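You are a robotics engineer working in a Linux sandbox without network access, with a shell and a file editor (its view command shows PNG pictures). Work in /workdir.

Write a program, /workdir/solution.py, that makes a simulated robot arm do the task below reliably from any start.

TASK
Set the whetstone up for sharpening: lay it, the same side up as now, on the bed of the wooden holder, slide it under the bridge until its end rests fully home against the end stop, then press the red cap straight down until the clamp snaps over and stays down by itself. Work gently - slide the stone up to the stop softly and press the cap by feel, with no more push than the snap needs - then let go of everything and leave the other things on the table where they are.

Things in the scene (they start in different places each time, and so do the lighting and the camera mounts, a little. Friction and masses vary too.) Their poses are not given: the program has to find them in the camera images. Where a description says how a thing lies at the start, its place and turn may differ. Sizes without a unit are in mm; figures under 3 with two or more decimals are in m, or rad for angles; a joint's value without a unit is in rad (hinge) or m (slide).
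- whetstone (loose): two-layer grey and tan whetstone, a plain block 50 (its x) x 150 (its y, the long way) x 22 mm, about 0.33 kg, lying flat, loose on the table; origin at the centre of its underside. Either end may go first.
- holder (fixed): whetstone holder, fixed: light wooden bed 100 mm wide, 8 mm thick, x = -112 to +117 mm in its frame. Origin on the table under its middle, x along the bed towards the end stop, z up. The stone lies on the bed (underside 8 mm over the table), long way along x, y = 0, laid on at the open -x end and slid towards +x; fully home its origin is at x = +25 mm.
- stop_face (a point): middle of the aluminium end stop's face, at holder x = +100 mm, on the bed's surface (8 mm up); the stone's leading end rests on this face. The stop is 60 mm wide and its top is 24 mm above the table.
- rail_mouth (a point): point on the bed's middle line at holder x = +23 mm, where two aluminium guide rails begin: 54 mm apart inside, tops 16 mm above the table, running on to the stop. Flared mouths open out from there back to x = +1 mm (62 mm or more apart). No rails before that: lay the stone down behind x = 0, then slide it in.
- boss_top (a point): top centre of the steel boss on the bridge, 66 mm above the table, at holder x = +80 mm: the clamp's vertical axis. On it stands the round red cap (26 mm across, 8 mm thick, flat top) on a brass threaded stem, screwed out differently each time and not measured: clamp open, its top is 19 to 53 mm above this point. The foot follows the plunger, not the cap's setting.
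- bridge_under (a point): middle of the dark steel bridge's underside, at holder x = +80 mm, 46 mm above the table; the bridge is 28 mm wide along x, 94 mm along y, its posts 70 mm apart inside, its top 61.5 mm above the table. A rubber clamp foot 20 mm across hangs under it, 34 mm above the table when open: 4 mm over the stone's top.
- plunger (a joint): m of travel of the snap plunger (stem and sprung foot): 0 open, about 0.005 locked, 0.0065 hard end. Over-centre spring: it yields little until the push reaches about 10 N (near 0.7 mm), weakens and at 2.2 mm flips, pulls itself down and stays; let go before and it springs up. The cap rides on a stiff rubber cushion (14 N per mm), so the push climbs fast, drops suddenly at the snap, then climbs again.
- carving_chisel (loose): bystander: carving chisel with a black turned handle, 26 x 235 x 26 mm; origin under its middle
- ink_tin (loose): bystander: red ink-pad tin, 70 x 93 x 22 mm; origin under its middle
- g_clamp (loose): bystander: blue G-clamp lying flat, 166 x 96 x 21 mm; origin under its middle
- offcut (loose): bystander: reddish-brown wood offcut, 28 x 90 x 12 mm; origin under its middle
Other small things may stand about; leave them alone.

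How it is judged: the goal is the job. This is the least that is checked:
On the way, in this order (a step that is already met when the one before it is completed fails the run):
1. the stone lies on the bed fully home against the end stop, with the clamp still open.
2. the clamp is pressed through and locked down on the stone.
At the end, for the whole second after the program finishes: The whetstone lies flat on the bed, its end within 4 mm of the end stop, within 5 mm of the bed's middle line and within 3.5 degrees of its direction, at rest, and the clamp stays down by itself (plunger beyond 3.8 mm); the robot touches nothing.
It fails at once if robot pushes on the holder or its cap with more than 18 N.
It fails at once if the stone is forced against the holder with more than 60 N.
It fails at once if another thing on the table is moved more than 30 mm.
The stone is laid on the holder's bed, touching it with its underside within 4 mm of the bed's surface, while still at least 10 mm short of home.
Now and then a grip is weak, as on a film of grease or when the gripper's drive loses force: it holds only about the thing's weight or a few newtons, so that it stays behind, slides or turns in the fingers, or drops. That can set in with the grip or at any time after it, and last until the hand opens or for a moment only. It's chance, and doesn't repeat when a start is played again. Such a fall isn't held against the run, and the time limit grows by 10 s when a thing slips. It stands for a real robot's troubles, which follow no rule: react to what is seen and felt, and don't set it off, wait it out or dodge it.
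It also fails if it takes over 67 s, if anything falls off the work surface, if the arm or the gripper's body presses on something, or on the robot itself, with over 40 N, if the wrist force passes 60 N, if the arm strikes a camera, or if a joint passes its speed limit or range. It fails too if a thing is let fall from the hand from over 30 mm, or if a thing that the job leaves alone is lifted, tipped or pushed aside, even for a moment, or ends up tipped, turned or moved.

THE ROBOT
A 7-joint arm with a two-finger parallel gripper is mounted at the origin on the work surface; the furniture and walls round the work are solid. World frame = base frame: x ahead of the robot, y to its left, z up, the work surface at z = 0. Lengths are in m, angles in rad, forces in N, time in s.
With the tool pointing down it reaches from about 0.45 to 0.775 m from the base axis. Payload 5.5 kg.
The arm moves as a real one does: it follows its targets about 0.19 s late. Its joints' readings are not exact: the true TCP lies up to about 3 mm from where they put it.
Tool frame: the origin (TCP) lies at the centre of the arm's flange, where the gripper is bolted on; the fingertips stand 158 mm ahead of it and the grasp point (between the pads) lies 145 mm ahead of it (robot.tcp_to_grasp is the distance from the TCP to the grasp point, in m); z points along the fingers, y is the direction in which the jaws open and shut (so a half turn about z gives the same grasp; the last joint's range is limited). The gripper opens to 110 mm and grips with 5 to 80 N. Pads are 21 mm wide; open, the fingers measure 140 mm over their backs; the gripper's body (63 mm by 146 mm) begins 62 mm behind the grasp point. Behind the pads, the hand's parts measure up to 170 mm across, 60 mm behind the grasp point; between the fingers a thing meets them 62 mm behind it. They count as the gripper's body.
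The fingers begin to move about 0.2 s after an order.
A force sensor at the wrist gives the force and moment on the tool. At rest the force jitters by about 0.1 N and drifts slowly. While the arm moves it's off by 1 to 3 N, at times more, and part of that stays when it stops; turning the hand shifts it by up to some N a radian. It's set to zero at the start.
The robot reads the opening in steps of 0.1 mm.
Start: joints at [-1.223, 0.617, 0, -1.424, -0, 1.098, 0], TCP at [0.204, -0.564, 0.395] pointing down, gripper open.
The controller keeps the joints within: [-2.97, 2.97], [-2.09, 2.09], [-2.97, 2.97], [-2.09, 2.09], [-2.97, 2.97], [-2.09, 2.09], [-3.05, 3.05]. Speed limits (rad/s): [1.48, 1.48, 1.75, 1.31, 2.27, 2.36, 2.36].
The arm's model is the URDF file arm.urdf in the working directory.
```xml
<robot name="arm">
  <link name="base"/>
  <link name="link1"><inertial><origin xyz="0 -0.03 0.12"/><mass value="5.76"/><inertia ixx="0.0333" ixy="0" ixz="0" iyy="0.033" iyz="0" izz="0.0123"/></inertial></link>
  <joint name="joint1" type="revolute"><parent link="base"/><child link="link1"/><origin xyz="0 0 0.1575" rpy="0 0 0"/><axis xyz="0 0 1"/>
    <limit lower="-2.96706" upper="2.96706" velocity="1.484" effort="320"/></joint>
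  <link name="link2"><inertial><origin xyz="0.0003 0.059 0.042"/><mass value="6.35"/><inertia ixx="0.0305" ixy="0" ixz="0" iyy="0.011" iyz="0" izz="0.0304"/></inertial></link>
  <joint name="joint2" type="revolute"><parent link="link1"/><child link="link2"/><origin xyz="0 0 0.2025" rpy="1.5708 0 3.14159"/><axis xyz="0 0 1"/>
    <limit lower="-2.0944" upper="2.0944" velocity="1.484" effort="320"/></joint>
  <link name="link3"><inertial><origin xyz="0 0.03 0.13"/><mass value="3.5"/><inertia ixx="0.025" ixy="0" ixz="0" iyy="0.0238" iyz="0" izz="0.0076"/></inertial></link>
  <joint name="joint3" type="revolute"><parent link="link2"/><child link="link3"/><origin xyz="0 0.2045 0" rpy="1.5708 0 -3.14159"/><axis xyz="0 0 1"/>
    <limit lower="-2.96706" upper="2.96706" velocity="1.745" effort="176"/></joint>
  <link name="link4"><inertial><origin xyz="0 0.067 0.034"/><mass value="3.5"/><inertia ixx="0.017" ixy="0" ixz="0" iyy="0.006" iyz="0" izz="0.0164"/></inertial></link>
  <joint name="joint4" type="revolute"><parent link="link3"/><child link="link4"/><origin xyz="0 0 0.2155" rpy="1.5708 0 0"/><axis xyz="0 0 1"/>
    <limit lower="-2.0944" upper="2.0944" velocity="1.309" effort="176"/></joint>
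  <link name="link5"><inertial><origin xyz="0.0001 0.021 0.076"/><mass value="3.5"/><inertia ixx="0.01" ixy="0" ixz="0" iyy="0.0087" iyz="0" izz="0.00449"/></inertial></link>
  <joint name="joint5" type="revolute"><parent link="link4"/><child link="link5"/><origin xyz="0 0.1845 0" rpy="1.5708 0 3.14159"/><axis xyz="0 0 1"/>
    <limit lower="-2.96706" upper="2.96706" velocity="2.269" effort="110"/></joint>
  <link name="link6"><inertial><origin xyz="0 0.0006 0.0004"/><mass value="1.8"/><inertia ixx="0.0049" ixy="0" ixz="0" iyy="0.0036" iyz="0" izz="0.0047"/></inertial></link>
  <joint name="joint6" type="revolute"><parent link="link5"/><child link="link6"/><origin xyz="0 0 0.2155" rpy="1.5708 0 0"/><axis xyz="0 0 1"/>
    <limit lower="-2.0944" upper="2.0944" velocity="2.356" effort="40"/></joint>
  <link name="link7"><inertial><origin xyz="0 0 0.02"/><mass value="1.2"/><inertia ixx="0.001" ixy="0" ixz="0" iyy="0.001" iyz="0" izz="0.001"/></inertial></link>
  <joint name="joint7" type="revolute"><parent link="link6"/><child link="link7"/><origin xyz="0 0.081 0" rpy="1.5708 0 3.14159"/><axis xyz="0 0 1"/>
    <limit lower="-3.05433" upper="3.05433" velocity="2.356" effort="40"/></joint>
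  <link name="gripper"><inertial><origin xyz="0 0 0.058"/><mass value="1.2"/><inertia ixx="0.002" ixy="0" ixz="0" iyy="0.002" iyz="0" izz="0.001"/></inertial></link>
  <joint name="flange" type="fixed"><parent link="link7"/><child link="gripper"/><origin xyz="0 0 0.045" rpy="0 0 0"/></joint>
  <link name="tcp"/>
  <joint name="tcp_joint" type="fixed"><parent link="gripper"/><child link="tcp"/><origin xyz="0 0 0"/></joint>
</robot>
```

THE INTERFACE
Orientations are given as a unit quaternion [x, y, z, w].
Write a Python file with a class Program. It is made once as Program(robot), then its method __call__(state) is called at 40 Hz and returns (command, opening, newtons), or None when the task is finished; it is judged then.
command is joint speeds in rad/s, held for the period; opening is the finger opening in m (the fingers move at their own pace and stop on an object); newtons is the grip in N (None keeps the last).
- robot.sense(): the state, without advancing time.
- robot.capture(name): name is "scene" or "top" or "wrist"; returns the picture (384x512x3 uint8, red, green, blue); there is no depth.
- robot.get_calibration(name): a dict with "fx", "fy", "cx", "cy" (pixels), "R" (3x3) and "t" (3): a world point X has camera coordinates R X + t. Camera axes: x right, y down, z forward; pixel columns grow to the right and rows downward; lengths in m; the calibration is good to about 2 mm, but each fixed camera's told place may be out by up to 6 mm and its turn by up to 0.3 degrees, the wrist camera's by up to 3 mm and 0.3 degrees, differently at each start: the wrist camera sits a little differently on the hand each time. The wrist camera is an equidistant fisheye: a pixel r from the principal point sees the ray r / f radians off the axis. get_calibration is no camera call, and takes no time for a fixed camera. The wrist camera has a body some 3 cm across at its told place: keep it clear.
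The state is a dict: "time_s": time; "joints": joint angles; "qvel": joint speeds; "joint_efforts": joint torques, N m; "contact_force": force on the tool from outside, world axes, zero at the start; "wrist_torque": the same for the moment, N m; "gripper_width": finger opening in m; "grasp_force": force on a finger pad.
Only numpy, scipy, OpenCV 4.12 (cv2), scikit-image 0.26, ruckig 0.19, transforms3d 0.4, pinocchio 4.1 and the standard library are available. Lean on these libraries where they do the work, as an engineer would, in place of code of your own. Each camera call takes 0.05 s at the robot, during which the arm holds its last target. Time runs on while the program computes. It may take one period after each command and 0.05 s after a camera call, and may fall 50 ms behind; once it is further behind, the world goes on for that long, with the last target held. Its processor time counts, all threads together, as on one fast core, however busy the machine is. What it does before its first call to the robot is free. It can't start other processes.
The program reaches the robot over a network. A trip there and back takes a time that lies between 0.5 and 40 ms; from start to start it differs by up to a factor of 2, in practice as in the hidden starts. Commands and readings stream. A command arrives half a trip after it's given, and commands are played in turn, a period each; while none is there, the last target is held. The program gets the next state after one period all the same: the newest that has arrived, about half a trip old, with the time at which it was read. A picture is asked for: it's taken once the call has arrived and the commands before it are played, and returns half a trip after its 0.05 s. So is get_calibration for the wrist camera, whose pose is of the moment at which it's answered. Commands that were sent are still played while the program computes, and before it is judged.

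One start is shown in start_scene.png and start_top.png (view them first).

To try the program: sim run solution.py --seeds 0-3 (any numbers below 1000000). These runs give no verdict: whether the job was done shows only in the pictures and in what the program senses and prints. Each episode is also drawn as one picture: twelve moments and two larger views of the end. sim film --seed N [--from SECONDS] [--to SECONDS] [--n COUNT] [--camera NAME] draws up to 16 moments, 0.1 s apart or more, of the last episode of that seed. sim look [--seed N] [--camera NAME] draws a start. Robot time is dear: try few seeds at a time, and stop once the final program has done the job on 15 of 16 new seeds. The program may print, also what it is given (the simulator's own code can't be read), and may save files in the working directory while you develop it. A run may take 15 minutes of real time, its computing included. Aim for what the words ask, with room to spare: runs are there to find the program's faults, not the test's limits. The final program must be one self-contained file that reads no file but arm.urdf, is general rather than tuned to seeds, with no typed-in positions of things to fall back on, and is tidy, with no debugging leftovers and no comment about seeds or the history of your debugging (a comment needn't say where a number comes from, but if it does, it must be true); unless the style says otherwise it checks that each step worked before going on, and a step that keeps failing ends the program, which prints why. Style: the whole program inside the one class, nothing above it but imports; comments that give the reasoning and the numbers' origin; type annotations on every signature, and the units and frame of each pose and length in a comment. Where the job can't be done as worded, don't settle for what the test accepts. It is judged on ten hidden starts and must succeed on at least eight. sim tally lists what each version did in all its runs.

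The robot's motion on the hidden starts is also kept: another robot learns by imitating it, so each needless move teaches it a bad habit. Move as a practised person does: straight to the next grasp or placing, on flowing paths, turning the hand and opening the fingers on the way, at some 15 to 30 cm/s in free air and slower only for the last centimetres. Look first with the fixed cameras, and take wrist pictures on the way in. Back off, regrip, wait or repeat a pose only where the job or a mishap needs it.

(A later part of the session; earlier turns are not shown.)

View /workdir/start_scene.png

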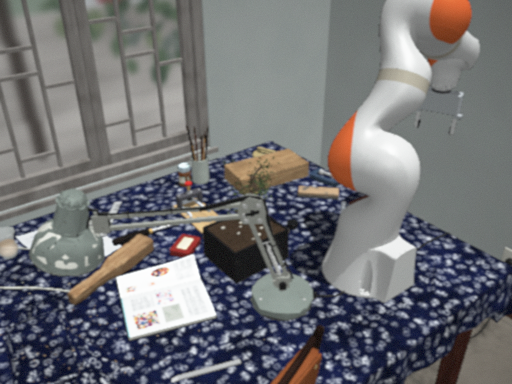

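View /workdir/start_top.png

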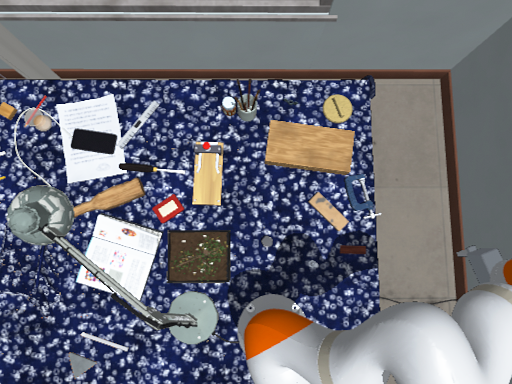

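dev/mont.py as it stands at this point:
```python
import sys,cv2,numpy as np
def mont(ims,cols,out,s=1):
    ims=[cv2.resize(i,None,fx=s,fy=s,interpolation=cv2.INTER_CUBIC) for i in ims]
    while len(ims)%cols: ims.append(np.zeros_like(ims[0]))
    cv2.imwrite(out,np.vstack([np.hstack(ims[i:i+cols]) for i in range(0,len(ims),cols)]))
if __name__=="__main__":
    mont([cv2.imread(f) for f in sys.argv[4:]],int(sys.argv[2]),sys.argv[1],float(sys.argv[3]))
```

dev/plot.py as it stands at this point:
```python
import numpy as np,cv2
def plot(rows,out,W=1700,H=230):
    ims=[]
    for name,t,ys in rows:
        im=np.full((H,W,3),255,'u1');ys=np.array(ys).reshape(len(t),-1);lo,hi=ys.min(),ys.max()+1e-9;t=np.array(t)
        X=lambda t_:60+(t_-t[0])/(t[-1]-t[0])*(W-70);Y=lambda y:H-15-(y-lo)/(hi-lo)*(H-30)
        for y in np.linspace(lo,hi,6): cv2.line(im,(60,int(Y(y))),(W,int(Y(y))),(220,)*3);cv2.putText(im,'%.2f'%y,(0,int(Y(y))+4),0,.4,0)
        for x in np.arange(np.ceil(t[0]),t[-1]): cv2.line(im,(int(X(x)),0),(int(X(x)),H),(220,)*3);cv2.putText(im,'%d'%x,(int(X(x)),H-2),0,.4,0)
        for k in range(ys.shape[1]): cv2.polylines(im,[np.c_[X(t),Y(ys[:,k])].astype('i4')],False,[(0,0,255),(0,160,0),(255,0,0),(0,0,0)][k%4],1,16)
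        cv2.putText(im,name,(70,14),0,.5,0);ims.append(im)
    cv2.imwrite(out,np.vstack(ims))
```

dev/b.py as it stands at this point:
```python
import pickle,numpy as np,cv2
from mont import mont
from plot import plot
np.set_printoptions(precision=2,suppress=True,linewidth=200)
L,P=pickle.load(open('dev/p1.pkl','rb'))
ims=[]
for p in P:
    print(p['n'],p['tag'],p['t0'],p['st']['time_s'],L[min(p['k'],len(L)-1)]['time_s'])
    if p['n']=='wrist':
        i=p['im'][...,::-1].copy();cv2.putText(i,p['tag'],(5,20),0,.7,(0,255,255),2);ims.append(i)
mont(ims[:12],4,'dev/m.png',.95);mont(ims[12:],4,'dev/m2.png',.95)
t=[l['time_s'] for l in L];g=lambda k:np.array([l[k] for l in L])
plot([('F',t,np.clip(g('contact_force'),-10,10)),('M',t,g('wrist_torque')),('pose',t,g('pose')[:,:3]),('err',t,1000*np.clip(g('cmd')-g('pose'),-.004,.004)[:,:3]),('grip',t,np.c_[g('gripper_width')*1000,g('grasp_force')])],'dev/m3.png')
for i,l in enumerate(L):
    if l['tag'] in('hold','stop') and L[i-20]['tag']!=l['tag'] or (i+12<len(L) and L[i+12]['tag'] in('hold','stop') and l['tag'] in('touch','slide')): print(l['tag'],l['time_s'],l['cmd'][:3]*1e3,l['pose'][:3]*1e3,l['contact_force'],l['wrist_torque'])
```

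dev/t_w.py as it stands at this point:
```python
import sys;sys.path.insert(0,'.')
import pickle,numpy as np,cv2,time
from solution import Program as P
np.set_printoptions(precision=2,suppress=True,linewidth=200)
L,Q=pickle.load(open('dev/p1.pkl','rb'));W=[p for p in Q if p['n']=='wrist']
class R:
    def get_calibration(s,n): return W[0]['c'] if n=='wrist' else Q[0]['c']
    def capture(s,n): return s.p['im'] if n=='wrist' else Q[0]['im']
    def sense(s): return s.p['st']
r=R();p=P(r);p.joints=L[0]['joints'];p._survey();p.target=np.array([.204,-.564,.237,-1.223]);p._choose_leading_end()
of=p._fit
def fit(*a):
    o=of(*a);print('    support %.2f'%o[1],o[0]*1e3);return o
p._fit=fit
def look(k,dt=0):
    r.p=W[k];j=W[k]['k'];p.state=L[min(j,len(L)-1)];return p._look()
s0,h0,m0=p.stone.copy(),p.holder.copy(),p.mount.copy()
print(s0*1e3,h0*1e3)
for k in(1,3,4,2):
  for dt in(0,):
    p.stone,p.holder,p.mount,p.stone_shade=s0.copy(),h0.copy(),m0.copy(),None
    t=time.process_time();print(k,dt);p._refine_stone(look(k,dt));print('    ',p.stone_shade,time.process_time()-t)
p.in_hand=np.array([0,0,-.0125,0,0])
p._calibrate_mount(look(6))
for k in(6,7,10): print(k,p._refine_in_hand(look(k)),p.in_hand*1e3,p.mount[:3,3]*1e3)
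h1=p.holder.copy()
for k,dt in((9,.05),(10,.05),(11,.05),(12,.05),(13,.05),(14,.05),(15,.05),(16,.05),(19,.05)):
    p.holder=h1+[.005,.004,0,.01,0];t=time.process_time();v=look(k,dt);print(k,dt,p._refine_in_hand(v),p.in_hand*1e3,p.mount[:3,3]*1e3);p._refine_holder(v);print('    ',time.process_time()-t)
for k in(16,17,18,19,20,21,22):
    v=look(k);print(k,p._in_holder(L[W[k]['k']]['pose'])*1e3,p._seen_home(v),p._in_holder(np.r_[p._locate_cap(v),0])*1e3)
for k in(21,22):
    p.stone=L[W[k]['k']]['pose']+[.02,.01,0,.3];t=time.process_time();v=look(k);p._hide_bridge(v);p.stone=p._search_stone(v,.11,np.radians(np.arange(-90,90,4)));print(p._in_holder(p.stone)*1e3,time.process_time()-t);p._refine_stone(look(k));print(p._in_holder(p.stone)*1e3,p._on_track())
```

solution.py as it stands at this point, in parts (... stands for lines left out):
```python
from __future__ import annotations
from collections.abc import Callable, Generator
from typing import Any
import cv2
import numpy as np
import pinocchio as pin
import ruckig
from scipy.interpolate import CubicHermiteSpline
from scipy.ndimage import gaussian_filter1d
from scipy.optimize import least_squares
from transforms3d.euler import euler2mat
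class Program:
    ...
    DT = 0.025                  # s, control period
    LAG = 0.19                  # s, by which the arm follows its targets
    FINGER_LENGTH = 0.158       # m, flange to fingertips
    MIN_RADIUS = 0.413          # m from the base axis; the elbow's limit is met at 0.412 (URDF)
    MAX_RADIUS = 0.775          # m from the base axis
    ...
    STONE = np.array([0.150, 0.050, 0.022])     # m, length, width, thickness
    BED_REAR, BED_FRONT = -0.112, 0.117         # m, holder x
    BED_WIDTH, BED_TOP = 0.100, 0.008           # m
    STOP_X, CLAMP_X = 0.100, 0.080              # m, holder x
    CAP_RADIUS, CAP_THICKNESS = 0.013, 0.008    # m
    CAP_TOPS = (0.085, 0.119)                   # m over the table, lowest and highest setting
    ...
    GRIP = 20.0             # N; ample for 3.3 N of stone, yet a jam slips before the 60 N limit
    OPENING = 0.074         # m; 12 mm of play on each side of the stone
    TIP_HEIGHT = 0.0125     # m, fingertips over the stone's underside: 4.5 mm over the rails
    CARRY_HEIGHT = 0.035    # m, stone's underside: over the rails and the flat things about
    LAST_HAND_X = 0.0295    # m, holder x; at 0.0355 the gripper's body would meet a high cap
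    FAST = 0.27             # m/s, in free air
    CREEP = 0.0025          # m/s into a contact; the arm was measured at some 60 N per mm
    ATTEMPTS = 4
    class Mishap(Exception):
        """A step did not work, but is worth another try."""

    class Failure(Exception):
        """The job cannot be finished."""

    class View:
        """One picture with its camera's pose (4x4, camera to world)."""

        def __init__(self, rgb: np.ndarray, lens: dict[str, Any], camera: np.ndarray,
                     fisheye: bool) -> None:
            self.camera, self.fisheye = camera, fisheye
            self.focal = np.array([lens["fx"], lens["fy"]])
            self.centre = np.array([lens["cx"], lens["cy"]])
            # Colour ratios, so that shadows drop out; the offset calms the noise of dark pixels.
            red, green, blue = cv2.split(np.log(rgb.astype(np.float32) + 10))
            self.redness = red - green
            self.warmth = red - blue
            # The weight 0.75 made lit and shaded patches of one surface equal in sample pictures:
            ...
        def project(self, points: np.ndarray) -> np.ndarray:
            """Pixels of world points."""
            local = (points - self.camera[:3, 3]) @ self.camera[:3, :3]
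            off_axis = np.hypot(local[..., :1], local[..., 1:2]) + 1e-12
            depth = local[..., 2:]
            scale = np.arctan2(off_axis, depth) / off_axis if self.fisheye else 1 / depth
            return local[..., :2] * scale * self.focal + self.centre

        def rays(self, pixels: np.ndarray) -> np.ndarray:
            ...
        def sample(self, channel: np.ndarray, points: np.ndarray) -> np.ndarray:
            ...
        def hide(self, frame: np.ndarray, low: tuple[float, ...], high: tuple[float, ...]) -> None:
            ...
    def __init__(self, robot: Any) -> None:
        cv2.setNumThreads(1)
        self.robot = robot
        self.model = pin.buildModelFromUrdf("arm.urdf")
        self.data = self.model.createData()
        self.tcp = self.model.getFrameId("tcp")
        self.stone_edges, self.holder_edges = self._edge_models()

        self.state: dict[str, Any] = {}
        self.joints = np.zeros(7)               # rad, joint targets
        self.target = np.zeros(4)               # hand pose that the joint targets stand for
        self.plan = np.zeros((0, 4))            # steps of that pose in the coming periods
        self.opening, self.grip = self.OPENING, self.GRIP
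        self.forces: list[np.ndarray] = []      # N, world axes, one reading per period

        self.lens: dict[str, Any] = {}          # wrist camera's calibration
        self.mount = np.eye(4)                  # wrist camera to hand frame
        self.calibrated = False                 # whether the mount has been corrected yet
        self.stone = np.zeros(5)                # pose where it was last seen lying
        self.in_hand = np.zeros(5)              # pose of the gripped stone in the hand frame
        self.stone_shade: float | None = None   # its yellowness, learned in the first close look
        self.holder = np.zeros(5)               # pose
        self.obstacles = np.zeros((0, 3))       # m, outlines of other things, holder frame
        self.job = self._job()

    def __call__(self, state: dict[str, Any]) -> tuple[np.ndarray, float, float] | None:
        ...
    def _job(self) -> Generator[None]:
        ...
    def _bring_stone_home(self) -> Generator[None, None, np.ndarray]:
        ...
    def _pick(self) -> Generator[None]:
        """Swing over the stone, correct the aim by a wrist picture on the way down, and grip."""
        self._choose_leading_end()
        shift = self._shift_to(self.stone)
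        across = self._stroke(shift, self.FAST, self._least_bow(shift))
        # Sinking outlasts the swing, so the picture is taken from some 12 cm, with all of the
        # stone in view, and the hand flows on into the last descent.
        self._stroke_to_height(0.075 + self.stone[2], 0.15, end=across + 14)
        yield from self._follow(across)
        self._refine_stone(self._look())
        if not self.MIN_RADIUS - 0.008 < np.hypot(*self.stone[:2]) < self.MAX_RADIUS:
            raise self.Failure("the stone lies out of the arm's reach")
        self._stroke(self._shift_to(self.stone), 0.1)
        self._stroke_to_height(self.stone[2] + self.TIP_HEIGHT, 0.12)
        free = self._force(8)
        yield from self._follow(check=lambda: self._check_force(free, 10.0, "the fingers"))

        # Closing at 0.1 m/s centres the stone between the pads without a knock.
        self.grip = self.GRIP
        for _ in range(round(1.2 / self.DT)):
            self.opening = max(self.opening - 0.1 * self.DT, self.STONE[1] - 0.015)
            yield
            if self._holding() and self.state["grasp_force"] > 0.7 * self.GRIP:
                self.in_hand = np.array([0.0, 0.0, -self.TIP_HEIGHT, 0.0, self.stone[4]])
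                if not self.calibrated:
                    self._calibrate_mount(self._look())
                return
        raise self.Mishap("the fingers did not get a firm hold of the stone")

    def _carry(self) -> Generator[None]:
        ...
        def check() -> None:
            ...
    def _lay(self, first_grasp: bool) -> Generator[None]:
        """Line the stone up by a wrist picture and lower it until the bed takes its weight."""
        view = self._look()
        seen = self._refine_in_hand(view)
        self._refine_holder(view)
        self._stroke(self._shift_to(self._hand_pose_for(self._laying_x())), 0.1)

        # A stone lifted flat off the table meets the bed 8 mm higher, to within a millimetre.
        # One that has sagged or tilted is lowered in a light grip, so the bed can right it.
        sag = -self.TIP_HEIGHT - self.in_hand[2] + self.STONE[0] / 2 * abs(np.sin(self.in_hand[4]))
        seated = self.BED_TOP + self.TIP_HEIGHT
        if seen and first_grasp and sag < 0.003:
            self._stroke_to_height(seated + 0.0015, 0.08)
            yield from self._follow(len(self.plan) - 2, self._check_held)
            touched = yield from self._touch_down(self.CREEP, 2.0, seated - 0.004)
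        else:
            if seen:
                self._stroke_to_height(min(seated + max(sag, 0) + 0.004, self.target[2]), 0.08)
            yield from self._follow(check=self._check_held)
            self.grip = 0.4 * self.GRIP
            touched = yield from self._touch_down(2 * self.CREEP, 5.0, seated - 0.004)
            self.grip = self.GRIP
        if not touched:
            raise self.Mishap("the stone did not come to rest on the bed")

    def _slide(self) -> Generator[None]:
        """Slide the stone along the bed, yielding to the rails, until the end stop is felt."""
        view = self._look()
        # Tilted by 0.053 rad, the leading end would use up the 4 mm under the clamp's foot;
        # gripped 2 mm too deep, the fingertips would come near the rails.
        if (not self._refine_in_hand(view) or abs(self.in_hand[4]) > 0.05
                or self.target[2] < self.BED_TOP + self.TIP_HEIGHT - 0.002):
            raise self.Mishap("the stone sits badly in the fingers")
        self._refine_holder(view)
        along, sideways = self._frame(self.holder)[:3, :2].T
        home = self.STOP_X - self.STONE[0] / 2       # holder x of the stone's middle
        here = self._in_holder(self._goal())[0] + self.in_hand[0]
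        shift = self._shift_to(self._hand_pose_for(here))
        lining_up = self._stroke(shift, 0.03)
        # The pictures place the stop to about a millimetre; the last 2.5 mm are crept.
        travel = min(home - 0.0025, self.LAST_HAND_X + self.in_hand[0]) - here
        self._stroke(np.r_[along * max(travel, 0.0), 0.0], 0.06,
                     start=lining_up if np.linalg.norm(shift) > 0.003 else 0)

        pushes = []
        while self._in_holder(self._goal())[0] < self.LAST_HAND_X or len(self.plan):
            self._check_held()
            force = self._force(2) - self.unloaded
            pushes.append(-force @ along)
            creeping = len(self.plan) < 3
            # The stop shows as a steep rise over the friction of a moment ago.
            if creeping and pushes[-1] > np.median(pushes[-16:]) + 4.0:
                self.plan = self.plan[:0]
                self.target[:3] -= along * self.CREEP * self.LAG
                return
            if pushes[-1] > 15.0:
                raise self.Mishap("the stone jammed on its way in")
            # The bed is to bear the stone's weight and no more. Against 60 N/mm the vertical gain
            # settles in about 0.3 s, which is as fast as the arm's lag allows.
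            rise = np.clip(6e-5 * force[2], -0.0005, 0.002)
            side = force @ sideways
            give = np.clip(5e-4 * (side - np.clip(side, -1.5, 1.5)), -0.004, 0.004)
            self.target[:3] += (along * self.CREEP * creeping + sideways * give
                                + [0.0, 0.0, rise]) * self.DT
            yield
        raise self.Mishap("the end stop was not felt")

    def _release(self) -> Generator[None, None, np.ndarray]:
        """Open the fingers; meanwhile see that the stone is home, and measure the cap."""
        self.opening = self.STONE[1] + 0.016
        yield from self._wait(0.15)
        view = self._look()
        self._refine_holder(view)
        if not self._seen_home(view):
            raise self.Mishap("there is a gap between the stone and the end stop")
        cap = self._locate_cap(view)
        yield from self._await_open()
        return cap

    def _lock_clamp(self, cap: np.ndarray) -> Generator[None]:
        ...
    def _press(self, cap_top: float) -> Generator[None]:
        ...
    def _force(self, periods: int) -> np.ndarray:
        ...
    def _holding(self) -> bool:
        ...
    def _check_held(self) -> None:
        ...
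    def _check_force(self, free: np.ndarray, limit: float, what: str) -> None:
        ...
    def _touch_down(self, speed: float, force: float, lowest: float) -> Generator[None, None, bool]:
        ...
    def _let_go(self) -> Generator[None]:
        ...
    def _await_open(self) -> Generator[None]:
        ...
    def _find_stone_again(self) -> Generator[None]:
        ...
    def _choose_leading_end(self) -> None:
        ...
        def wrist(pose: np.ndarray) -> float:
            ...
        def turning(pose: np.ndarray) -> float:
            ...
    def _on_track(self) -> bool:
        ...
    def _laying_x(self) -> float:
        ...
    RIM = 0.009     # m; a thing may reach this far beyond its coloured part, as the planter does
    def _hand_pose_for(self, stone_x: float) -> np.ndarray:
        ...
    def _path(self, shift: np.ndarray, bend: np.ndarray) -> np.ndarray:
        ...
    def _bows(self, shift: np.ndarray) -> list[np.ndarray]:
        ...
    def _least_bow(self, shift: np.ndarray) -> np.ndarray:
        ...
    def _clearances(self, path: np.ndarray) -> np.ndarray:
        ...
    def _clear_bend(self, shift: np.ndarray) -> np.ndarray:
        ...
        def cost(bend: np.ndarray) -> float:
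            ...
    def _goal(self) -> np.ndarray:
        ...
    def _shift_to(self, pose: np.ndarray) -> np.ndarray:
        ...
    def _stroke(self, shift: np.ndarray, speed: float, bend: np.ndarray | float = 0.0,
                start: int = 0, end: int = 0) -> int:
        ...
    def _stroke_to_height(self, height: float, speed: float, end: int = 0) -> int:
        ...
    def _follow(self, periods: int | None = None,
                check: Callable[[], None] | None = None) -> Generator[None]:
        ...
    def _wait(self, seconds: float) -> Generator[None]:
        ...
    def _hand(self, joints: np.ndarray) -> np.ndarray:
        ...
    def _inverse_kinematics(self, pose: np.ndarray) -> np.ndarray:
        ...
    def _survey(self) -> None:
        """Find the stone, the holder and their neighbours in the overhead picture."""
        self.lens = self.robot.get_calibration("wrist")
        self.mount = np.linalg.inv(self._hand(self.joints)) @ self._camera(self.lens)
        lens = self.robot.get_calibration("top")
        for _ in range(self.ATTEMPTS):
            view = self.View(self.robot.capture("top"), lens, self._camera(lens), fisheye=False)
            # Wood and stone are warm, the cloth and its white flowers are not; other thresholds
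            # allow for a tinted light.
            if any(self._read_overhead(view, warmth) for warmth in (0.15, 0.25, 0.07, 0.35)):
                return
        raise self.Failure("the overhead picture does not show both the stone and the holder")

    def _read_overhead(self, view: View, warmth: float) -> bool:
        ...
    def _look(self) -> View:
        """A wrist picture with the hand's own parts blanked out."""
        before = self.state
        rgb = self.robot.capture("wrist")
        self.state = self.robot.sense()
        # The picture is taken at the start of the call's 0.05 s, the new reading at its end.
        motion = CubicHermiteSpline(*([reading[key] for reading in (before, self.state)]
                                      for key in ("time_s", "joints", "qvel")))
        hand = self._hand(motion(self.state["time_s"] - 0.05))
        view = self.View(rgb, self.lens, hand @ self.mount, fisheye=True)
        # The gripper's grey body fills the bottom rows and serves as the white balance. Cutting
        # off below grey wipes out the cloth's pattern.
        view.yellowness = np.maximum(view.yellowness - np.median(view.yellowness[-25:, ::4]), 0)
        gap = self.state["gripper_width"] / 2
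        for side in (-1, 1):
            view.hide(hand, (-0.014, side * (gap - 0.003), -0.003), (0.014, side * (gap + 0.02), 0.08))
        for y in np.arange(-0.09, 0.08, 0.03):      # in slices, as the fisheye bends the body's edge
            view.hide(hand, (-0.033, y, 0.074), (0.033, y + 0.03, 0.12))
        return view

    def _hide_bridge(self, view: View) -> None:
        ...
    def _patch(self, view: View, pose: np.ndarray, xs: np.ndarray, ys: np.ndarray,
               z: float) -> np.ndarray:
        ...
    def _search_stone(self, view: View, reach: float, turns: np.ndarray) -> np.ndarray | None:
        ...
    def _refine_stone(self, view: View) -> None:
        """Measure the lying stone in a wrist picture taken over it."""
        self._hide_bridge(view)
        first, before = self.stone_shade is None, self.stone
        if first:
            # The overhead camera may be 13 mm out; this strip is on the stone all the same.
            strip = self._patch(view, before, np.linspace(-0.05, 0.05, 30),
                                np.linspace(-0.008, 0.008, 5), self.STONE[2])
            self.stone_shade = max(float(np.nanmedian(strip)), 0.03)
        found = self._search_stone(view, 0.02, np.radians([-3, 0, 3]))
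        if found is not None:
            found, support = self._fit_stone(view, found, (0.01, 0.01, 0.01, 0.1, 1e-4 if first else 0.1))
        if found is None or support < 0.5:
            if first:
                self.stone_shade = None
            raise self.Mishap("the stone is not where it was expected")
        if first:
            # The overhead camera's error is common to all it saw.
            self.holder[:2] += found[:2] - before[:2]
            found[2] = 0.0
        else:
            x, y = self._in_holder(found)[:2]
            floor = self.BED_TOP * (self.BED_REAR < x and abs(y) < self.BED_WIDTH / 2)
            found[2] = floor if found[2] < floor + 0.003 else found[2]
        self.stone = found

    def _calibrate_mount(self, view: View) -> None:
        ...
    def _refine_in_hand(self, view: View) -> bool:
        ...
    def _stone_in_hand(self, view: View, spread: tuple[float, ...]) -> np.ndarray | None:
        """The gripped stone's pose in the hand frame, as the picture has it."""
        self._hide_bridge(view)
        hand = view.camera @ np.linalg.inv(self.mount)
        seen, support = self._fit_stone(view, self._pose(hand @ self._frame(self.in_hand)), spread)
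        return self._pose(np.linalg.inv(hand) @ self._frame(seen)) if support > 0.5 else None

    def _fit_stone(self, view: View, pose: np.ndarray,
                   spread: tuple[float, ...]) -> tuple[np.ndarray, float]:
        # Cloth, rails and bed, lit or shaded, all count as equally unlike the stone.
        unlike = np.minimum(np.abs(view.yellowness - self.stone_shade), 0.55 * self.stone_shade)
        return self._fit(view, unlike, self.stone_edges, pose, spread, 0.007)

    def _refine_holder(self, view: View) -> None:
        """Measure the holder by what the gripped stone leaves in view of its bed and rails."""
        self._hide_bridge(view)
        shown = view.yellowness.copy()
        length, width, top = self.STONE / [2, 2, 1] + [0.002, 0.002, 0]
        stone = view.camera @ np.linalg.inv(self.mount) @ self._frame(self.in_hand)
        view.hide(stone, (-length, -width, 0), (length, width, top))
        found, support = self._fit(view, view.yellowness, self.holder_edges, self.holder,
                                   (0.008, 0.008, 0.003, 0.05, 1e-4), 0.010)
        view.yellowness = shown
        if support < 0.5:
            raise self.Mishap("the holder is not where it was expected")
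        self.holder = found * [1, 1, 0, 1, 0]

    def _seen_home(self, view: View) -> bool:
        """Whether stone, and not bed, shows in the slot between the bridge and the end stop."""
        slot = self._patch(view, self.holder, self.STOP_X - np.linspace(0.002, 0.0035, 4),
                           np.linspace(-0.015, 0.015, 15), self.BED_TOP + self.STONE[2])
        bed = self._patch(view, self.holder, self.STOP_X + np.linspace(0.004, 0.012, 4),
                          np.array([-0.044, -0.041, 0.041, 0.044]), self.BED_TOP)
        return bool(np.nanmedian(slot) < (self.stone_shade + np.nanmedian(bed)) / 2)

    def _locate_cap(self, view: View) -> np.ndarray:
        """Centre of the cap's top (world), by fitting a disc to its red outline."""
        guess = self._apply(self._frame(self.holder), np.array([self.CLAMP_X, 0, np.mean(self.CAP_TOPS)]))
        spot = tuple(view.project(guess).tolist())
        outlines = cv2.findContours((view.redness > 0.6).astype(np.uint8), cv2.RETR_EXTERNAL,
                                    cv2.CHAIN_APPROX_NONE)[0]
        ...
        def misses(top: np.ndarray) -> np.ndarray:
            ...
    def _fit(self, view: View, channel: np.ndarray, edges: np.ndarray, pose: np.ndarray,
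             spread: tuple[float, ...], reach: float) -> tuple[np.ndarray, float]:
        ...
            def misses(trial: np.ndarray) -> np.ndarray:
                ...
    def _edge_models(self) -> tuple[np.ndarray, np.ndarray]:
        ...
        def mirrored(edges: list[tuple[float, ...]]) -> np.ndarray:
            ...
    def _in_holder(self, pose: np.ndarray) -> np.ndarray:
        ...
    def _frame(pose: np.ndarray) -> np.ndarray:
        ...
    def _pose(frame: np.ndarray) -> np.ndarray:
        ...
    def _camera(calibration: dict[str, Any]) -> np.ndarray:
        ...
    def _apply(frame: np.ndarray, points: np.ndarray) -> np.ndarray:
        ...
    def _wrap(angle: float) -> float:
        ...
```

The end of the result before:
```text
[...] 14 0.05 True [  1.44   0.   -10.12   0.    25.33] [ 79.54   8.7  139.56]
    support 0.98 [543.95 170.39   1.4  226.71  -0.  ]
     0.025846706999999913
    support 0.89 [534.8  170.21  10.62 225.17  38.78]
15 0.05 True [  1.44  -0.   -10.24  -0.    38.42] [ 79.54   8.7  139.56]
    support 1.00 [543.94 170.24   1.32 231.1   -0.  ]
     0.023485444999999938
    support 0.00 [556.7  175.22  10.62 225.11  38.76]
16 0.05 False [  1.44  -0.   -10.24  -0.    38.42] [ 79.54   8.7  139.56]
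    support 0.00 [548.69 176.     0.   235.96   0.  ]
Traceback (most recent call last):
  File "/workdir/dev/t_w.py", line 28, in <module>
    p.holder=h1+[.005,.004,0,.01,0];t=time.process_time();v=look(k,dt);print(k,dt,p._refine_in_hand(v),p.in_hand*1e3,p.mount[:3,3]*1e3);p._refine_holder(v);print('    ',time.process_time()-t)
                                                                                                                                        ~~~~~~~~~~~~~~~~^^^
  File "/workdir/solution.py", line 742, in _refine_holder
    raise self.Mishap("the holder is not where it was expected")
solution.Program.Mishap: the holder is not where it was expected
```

```bash
cd /workdir; cat > dev/ed.py <<'E'
s=open('solution.py').read()
def rep(a,b):
    global s
    assert s.count(a)==1,(s.count(a),a);s=s.replace(a,b)
def between(a,b,new):
    global s
    i=s.index(a);j=s.index(b,i);s=s[:i]+new+s[j:]
def save(): open('solution.py','w').write(s)
E
cat > dev/ed2.py <<'E'
from ed import *
between('''        view = self._look()
        # Tilted by''','        along, sideways =','')
rep('''            raise self.Mishap("the stone did not come to rest on the bed")
''','''            raise self.Mishap("the stone did not come to rest on the bed")

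        # A last look, with the arm at rest. Tilted by 0.05 rad, the leading end would use up the
        # 4 mm under the clamp's foot; gripped 2 mm too deep, the fingertips would near the rails.
        view = self._look()
        if not self._refine_in_hand(view) or abs(self.in_hand[4]) > 0.05 or self.target[2] < seated - 0.002:
            raise self.Mishap("the stone sits badly in the fingers")
        self._refine_holder(view, view.hand @ self._frame(self.in_hand))
''')
rep('''        seen = self._refine_in_hand(view)
        self._refine_holder(view)
''','''        seen = self._refine_in_hand(view)
        self._refine_holder(view, view.hand @ self._frame(self.in_hand))
''')
rep('''        self._refine_holder(view)
        if not self._seen_home''','''        if not self._seen_home''')
rep('''        self._refine_stone(self._look())
''','''        view = self._look()
        self._refine_stone(view)
        if self._on_track():
            self._refine_holder(view, self._frame(self.stone))
''')
rep('''        self.grip = self.GRIP
        for _ in range(round(1.2 / self.DT)):
            self.opening = max(self.opening - 0.1 * self.DT, self.STONE[1] - 0.015)
            yield
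''','''        self.grip = self.GRIP
        for _ in range(round(1.2 / self.DT)):
            self.opening = max(self.opening - 0.1 * self.DT, self.STONE[1] - 0.015)
            yield
            if self.state["gripper_width"] > self.OPENING - 0.005:
                self.unloaded = self._force(4)
''')
rep('''        self.forces: list[np.ndarray] = []      # N, world axes, one reading per period
''','''        self.forces: list[np.ndarray] = []      # N, world axes, one reading per period
        self.unloaded = np.zeros(3)             # N, reading when the bed bears the gripped stone
''')
rep('''        self.stone_shade: float | None = None   # its yellowness, learned in the first close look''','''        self.stone_shade = 0.15                 # its yellowness; learned in the first close look''')
rep('self.stone_shade is None, self.stone','not self.calibrated, self.stone')
rep('''            if first:
                self.stone_shade = None
''','')
rep('''        """One picture with its camera's pose (4x4, camera to world)."""

        def __init__(self, rgb: np.ndarray, lens: dict[str, Any], camera: np.ndarray,
                     fisheye: bool) -> None:
            self.camera, self.fisheye = camera, fisheye
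''','''        """One picture, with its camera's frame and, for the wrist's fisheye, the hand's (4x4, to world)."""

        def __init__(self, rgb: np.ndarray, lens: dict[str, Any], camera: np.ndarray,
                     hand: np.ndarray | None = None) -> None:
            self.camera, self.hand = camera, hand
''')
rep("np.arctan2(off_axis, depth) / off_axis if self.fisheye else 1 / depth","1 / depth if self.hand is None else np.arctan2(off_axis, depth) / off_axis")
rep(", fisheye=False)",")");rep("fisheye=True)","hand)")
between('''        hand = view.camera @ np.linalg.inv(self.mount)
        seen, s''','    def _fit_stone','''        seen, support = self._fit_stone(view, self._pose(view.hand @ self._frame(self.in_hand)), spread)
        return self._pose(np.linalg.inv(view.hand) @ self._frame(seen)) if support > 0.5 else None

''')
between('    def _refine_holder','        found, support = self._fit(view, view.yell','''    def _refine_holder(self, view: View, stone: np.ndarray) -> None:
        """Measure the holder by what the stone (4x4, to world) leaves in view of bed and rails."""
        self._hide_bridge(view)
        length, width, top = self.STONE / [2, 2, 1] + [0.002, 0.002, 0]
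        view.hide(stone, (-length, -width, 0), (length, width, top))
''')
rep("        view.yellowness = shown\n","")
save()
E
python dev/ed2.py; sed -i 's/p._refine_holder(v)/p._refine_holder(v,v.hand@p._frame(p.in_hand))/; s/,(14,.05),(15,.05),(16,.05),(19,.05)//' dev/t_w.py; sed -i 's/,False)$/)/' dev/t_top.py; python dev/t_w.py | tail -18; wc solution.py
cat > dev/wrap.py <<'E'


import pickle as _pk, time as _tm
_Base = Program
class Program(_Base):
    FAULT = '@FAULT@'
    def __init__(s, robot):
        s.log=[]; s.pics=[]; s.ev=[]; s.tag=''; s.fs={}
        outer=s
        class R:
            def capture(_, n):
                im=robot.capture(n); outer.pics.append(dict(n=n,im=im,k=len(outer.log),before=outer.state,st=robot.sense(),tag=outer.tag,mount=outer.mount.copy(),holder=outer.holder.copy(),stone=outer.stone.copy(),in_hand=outer.in_hand.copy())); return im
            sense=staticmethod(robot.sense); get_calibration=staticmethod(robot.get_calibration)
        super().__init__(R())
        for n in '_pick _carry _lay _slide _release _lock_clamp _press _let_go _find_stone_again _touch_down'.split():
            def w(*a,_f=getattr(s,n),_n=n,**k):
                s.tag=_n; s.t_tag=s.state['time_s']; s.ev.append((_n,s.state['time_s'])); return _f(*a,**k)
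            setattr(s,n,w)
        for n in '_refine_stone _calibrate_mount _refine_in_hand _refine_holder _locate_cap _seen_home _fit'.split():
            def w(*a,_f=getattr(s,n),_n=n,**k):
                o=_f(*a,**k); s.ev.append((_n,s.state['time_s'],o,s.holder.copy(),s.in_hand.copy(),s.mount[:3,3].copy(),s.stone_shade)); return o
            setattr(s,n,w)
    def __call__(s, st):
        o=super().__call__(st)
        s.log.append(dict(st,cmd=s.target.copy(),pose=s._pose(s._hand(st['joints'])),tag=s.tag,v=None if o is None else o[0]))
        if o is None:
            _pk.dump((s.log,s.pics,s.ev,s.lens,s.holder),open('dev/runs/%.4f_%.4f.pkl'%(s.pics[1]['holder'][0],s.pics[1]['holder'][1]),'wb'))
            print('log %.4f_%.4f'%tuple(s.pics[1]['holder'][:2]))
            return None
        if s.FAULT:
            tag,t0,dur,w,n=s.FAULT.split(',')
            if 't' not in s.fs and s.tag==tag and st['time_s']>s.t_tag+float(t0): s.fs['t']=st['time_s']
            if 't' in s.fs and st['time_s']<s.fs['t']+float(dur) and s.opening<.05: o=(o[0],float(w),float(n))
        return o
E
cat > dev/go.sh <<'E'
#!/bin/bash
cd /workdir; mkdir -p dev/runs; cat solution.py dev/wrap.py | sed "s/@FAULT@/$2/" > dev/dbg.py; sim run dev/dbg.py --seeds $1
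E
chmod +x dev/go.sh
cat > dev/show.py <<'E'
import sys;sys.path.insert(0,'.')
import pickle,numpy as np,cv2,glob,os
from mont import mont
from plot import plot
from solution import Program
np.set_printoptions(precision=1,suppress=True,linewidth=200)
f='dev/runs/%s.pkl'%sys.argv[1] if len(sys.argv)>1 else max(glob.glob('dev/runs/*'),key=os.path.getmtime)
L,P,E,lens,H=pickle.load(open(f,'rb'));p=Program(None);p.holder=H
for e in E:
    if len(e)==2: print('%.2f'%e[1],e[0])
    elif e[0]=='_fit': print('      fit',e[2][0]*1e3,'%.2f'%e[2][1])
    else: print('    ',e[0],p._in_holder(np.r_[e[2],0])[:3]*1e3 if e[0]=='_locate_cap' else e[2],'hand',e[4]*1e3,'mount',e[5]*1e3,'%.3f'%e[6])
t=np.array([l['time_s'] for l in L]);g=lambda k:np.array([l[k] for l in L])
print('gaps',[(round(a,2),round(b,3)) for a,b in zip(t.tolist(),np.diff(t).tolist()) if b>.04])
ps=g('pose');sp=np.linalg.norm(np.gradient(ps[:,:3],t+np.arange(len(t))*1e-6,axis=0),axis=1);h=np.array([p._in_holder(q) for q in ps])
plot([('F',t,np.clip(g('contact_force'),-20,20)),('holder xyz',t,np.clip(h[:,:3]*1e3,-100,150)),('y, z-20.5',t,np.clip(h[:,1:3]*1e3-[0,20.5],-3,3)),('speed',t,np.clip(sp,0,.5)),('grip',t,np.c_[g('gripper_width')*1000,g('grasp_force')])],'dev/m3.png')
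ims=[]
for q in P[1:]:
    i=q['im'][...,::-1].copy();cv2.putText(i,'%s %.1f'%(q['tag'],q['st']['time_s']),(5,20),0,.7,(0,255,255),2);ims.append(i)
mont(ims,5,'dev/m.png',.75)
E
```

```text
    support 1.00 [544.53 170.54   1.19 225.67  -0.  ]
     0.02599280600000009
    support 0.98 [480.28 158.27  10.32 225.29   5.48]
12 0.05 True [  1.85   0.   -10.55   0.     5.25] [ 79.54   8.7  139.56]
    support 1.00 [544.29 170.44   1.26 226.61  -0.  ]
     0.026343055999999976
    support 1.00 [494.02 161.25  10.09 225.16   1.99]
13 0.05 True [  1.96   0.   -10.8    0.     1.62] [ 79.54   8.7  139.56]
    support 1.00 [544.14 170.39   1.35 226.43  -0.  ]
     0.025919960000000186
16 [11.85  1.88 20.86 -1.32 -0.  ] False [  80.3    -0.41   95.73 -226.43   -0.  ]
17 [17.15  1.89 20.88 -1.25 -0.  ] False [  80.02   -0.43   95.73 -226.43   -0.  ]
18 [22.39  1.89 20.86 -1.2  -0.  ] True [  79.67   -0.49   96.15 -226.43   -0.  ]
19 [23.81  1.88 20.89 -1.23 -0.  ] True [  79.61   -0.5    96.18 -226.43   -0.  ]
20 [23.45  2.   20.99 -1.09 -0.  ] True [  79.6    -0.47   95.63 -226.43   -0.  ]
21 [23.48  1.95 80.52 -1.19 -0.  ] True [  79.51   -0.55   92.39 -226.43   -0.  ]
22 [ 23.5    1.95 140.53  -1.17  -0.  ] True [  79.52   -0.53   89.74 -226.43   -0.  ]
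[  -7.15 -207.49    8.    892.23   -0.  ] 0.024324452999999968
  870  5539 47780 solution.py
Traceback (most recent call last):
  File "/workdir/dev/t_w.py", line 32, in <module>
    p.stone=L[W[k]['k']]['pose']+[.02,.01,0,.3];t=time.process_time();v=look(k);p._hide_bridge(v);p.stone=p._search_stone(v,.11,np.radians(np.arange(-90,90,4)));print(p._in_holder(p.stone)*1e3,time.process_time()-t);p._refine_stone(look(k));print(p._in_holder(p.stone)*1e3,p._on_track())
                                                                                                                                                                                                                        ~~~~~~~~~~~~~~~^^^^^^^^^
  File "/workdir/solution.py", line 690, in _refine_stone
    raise self.Mishap("the stone is not where it was expected")
solution.Program.Mishap: the stone is not where it was expected
```

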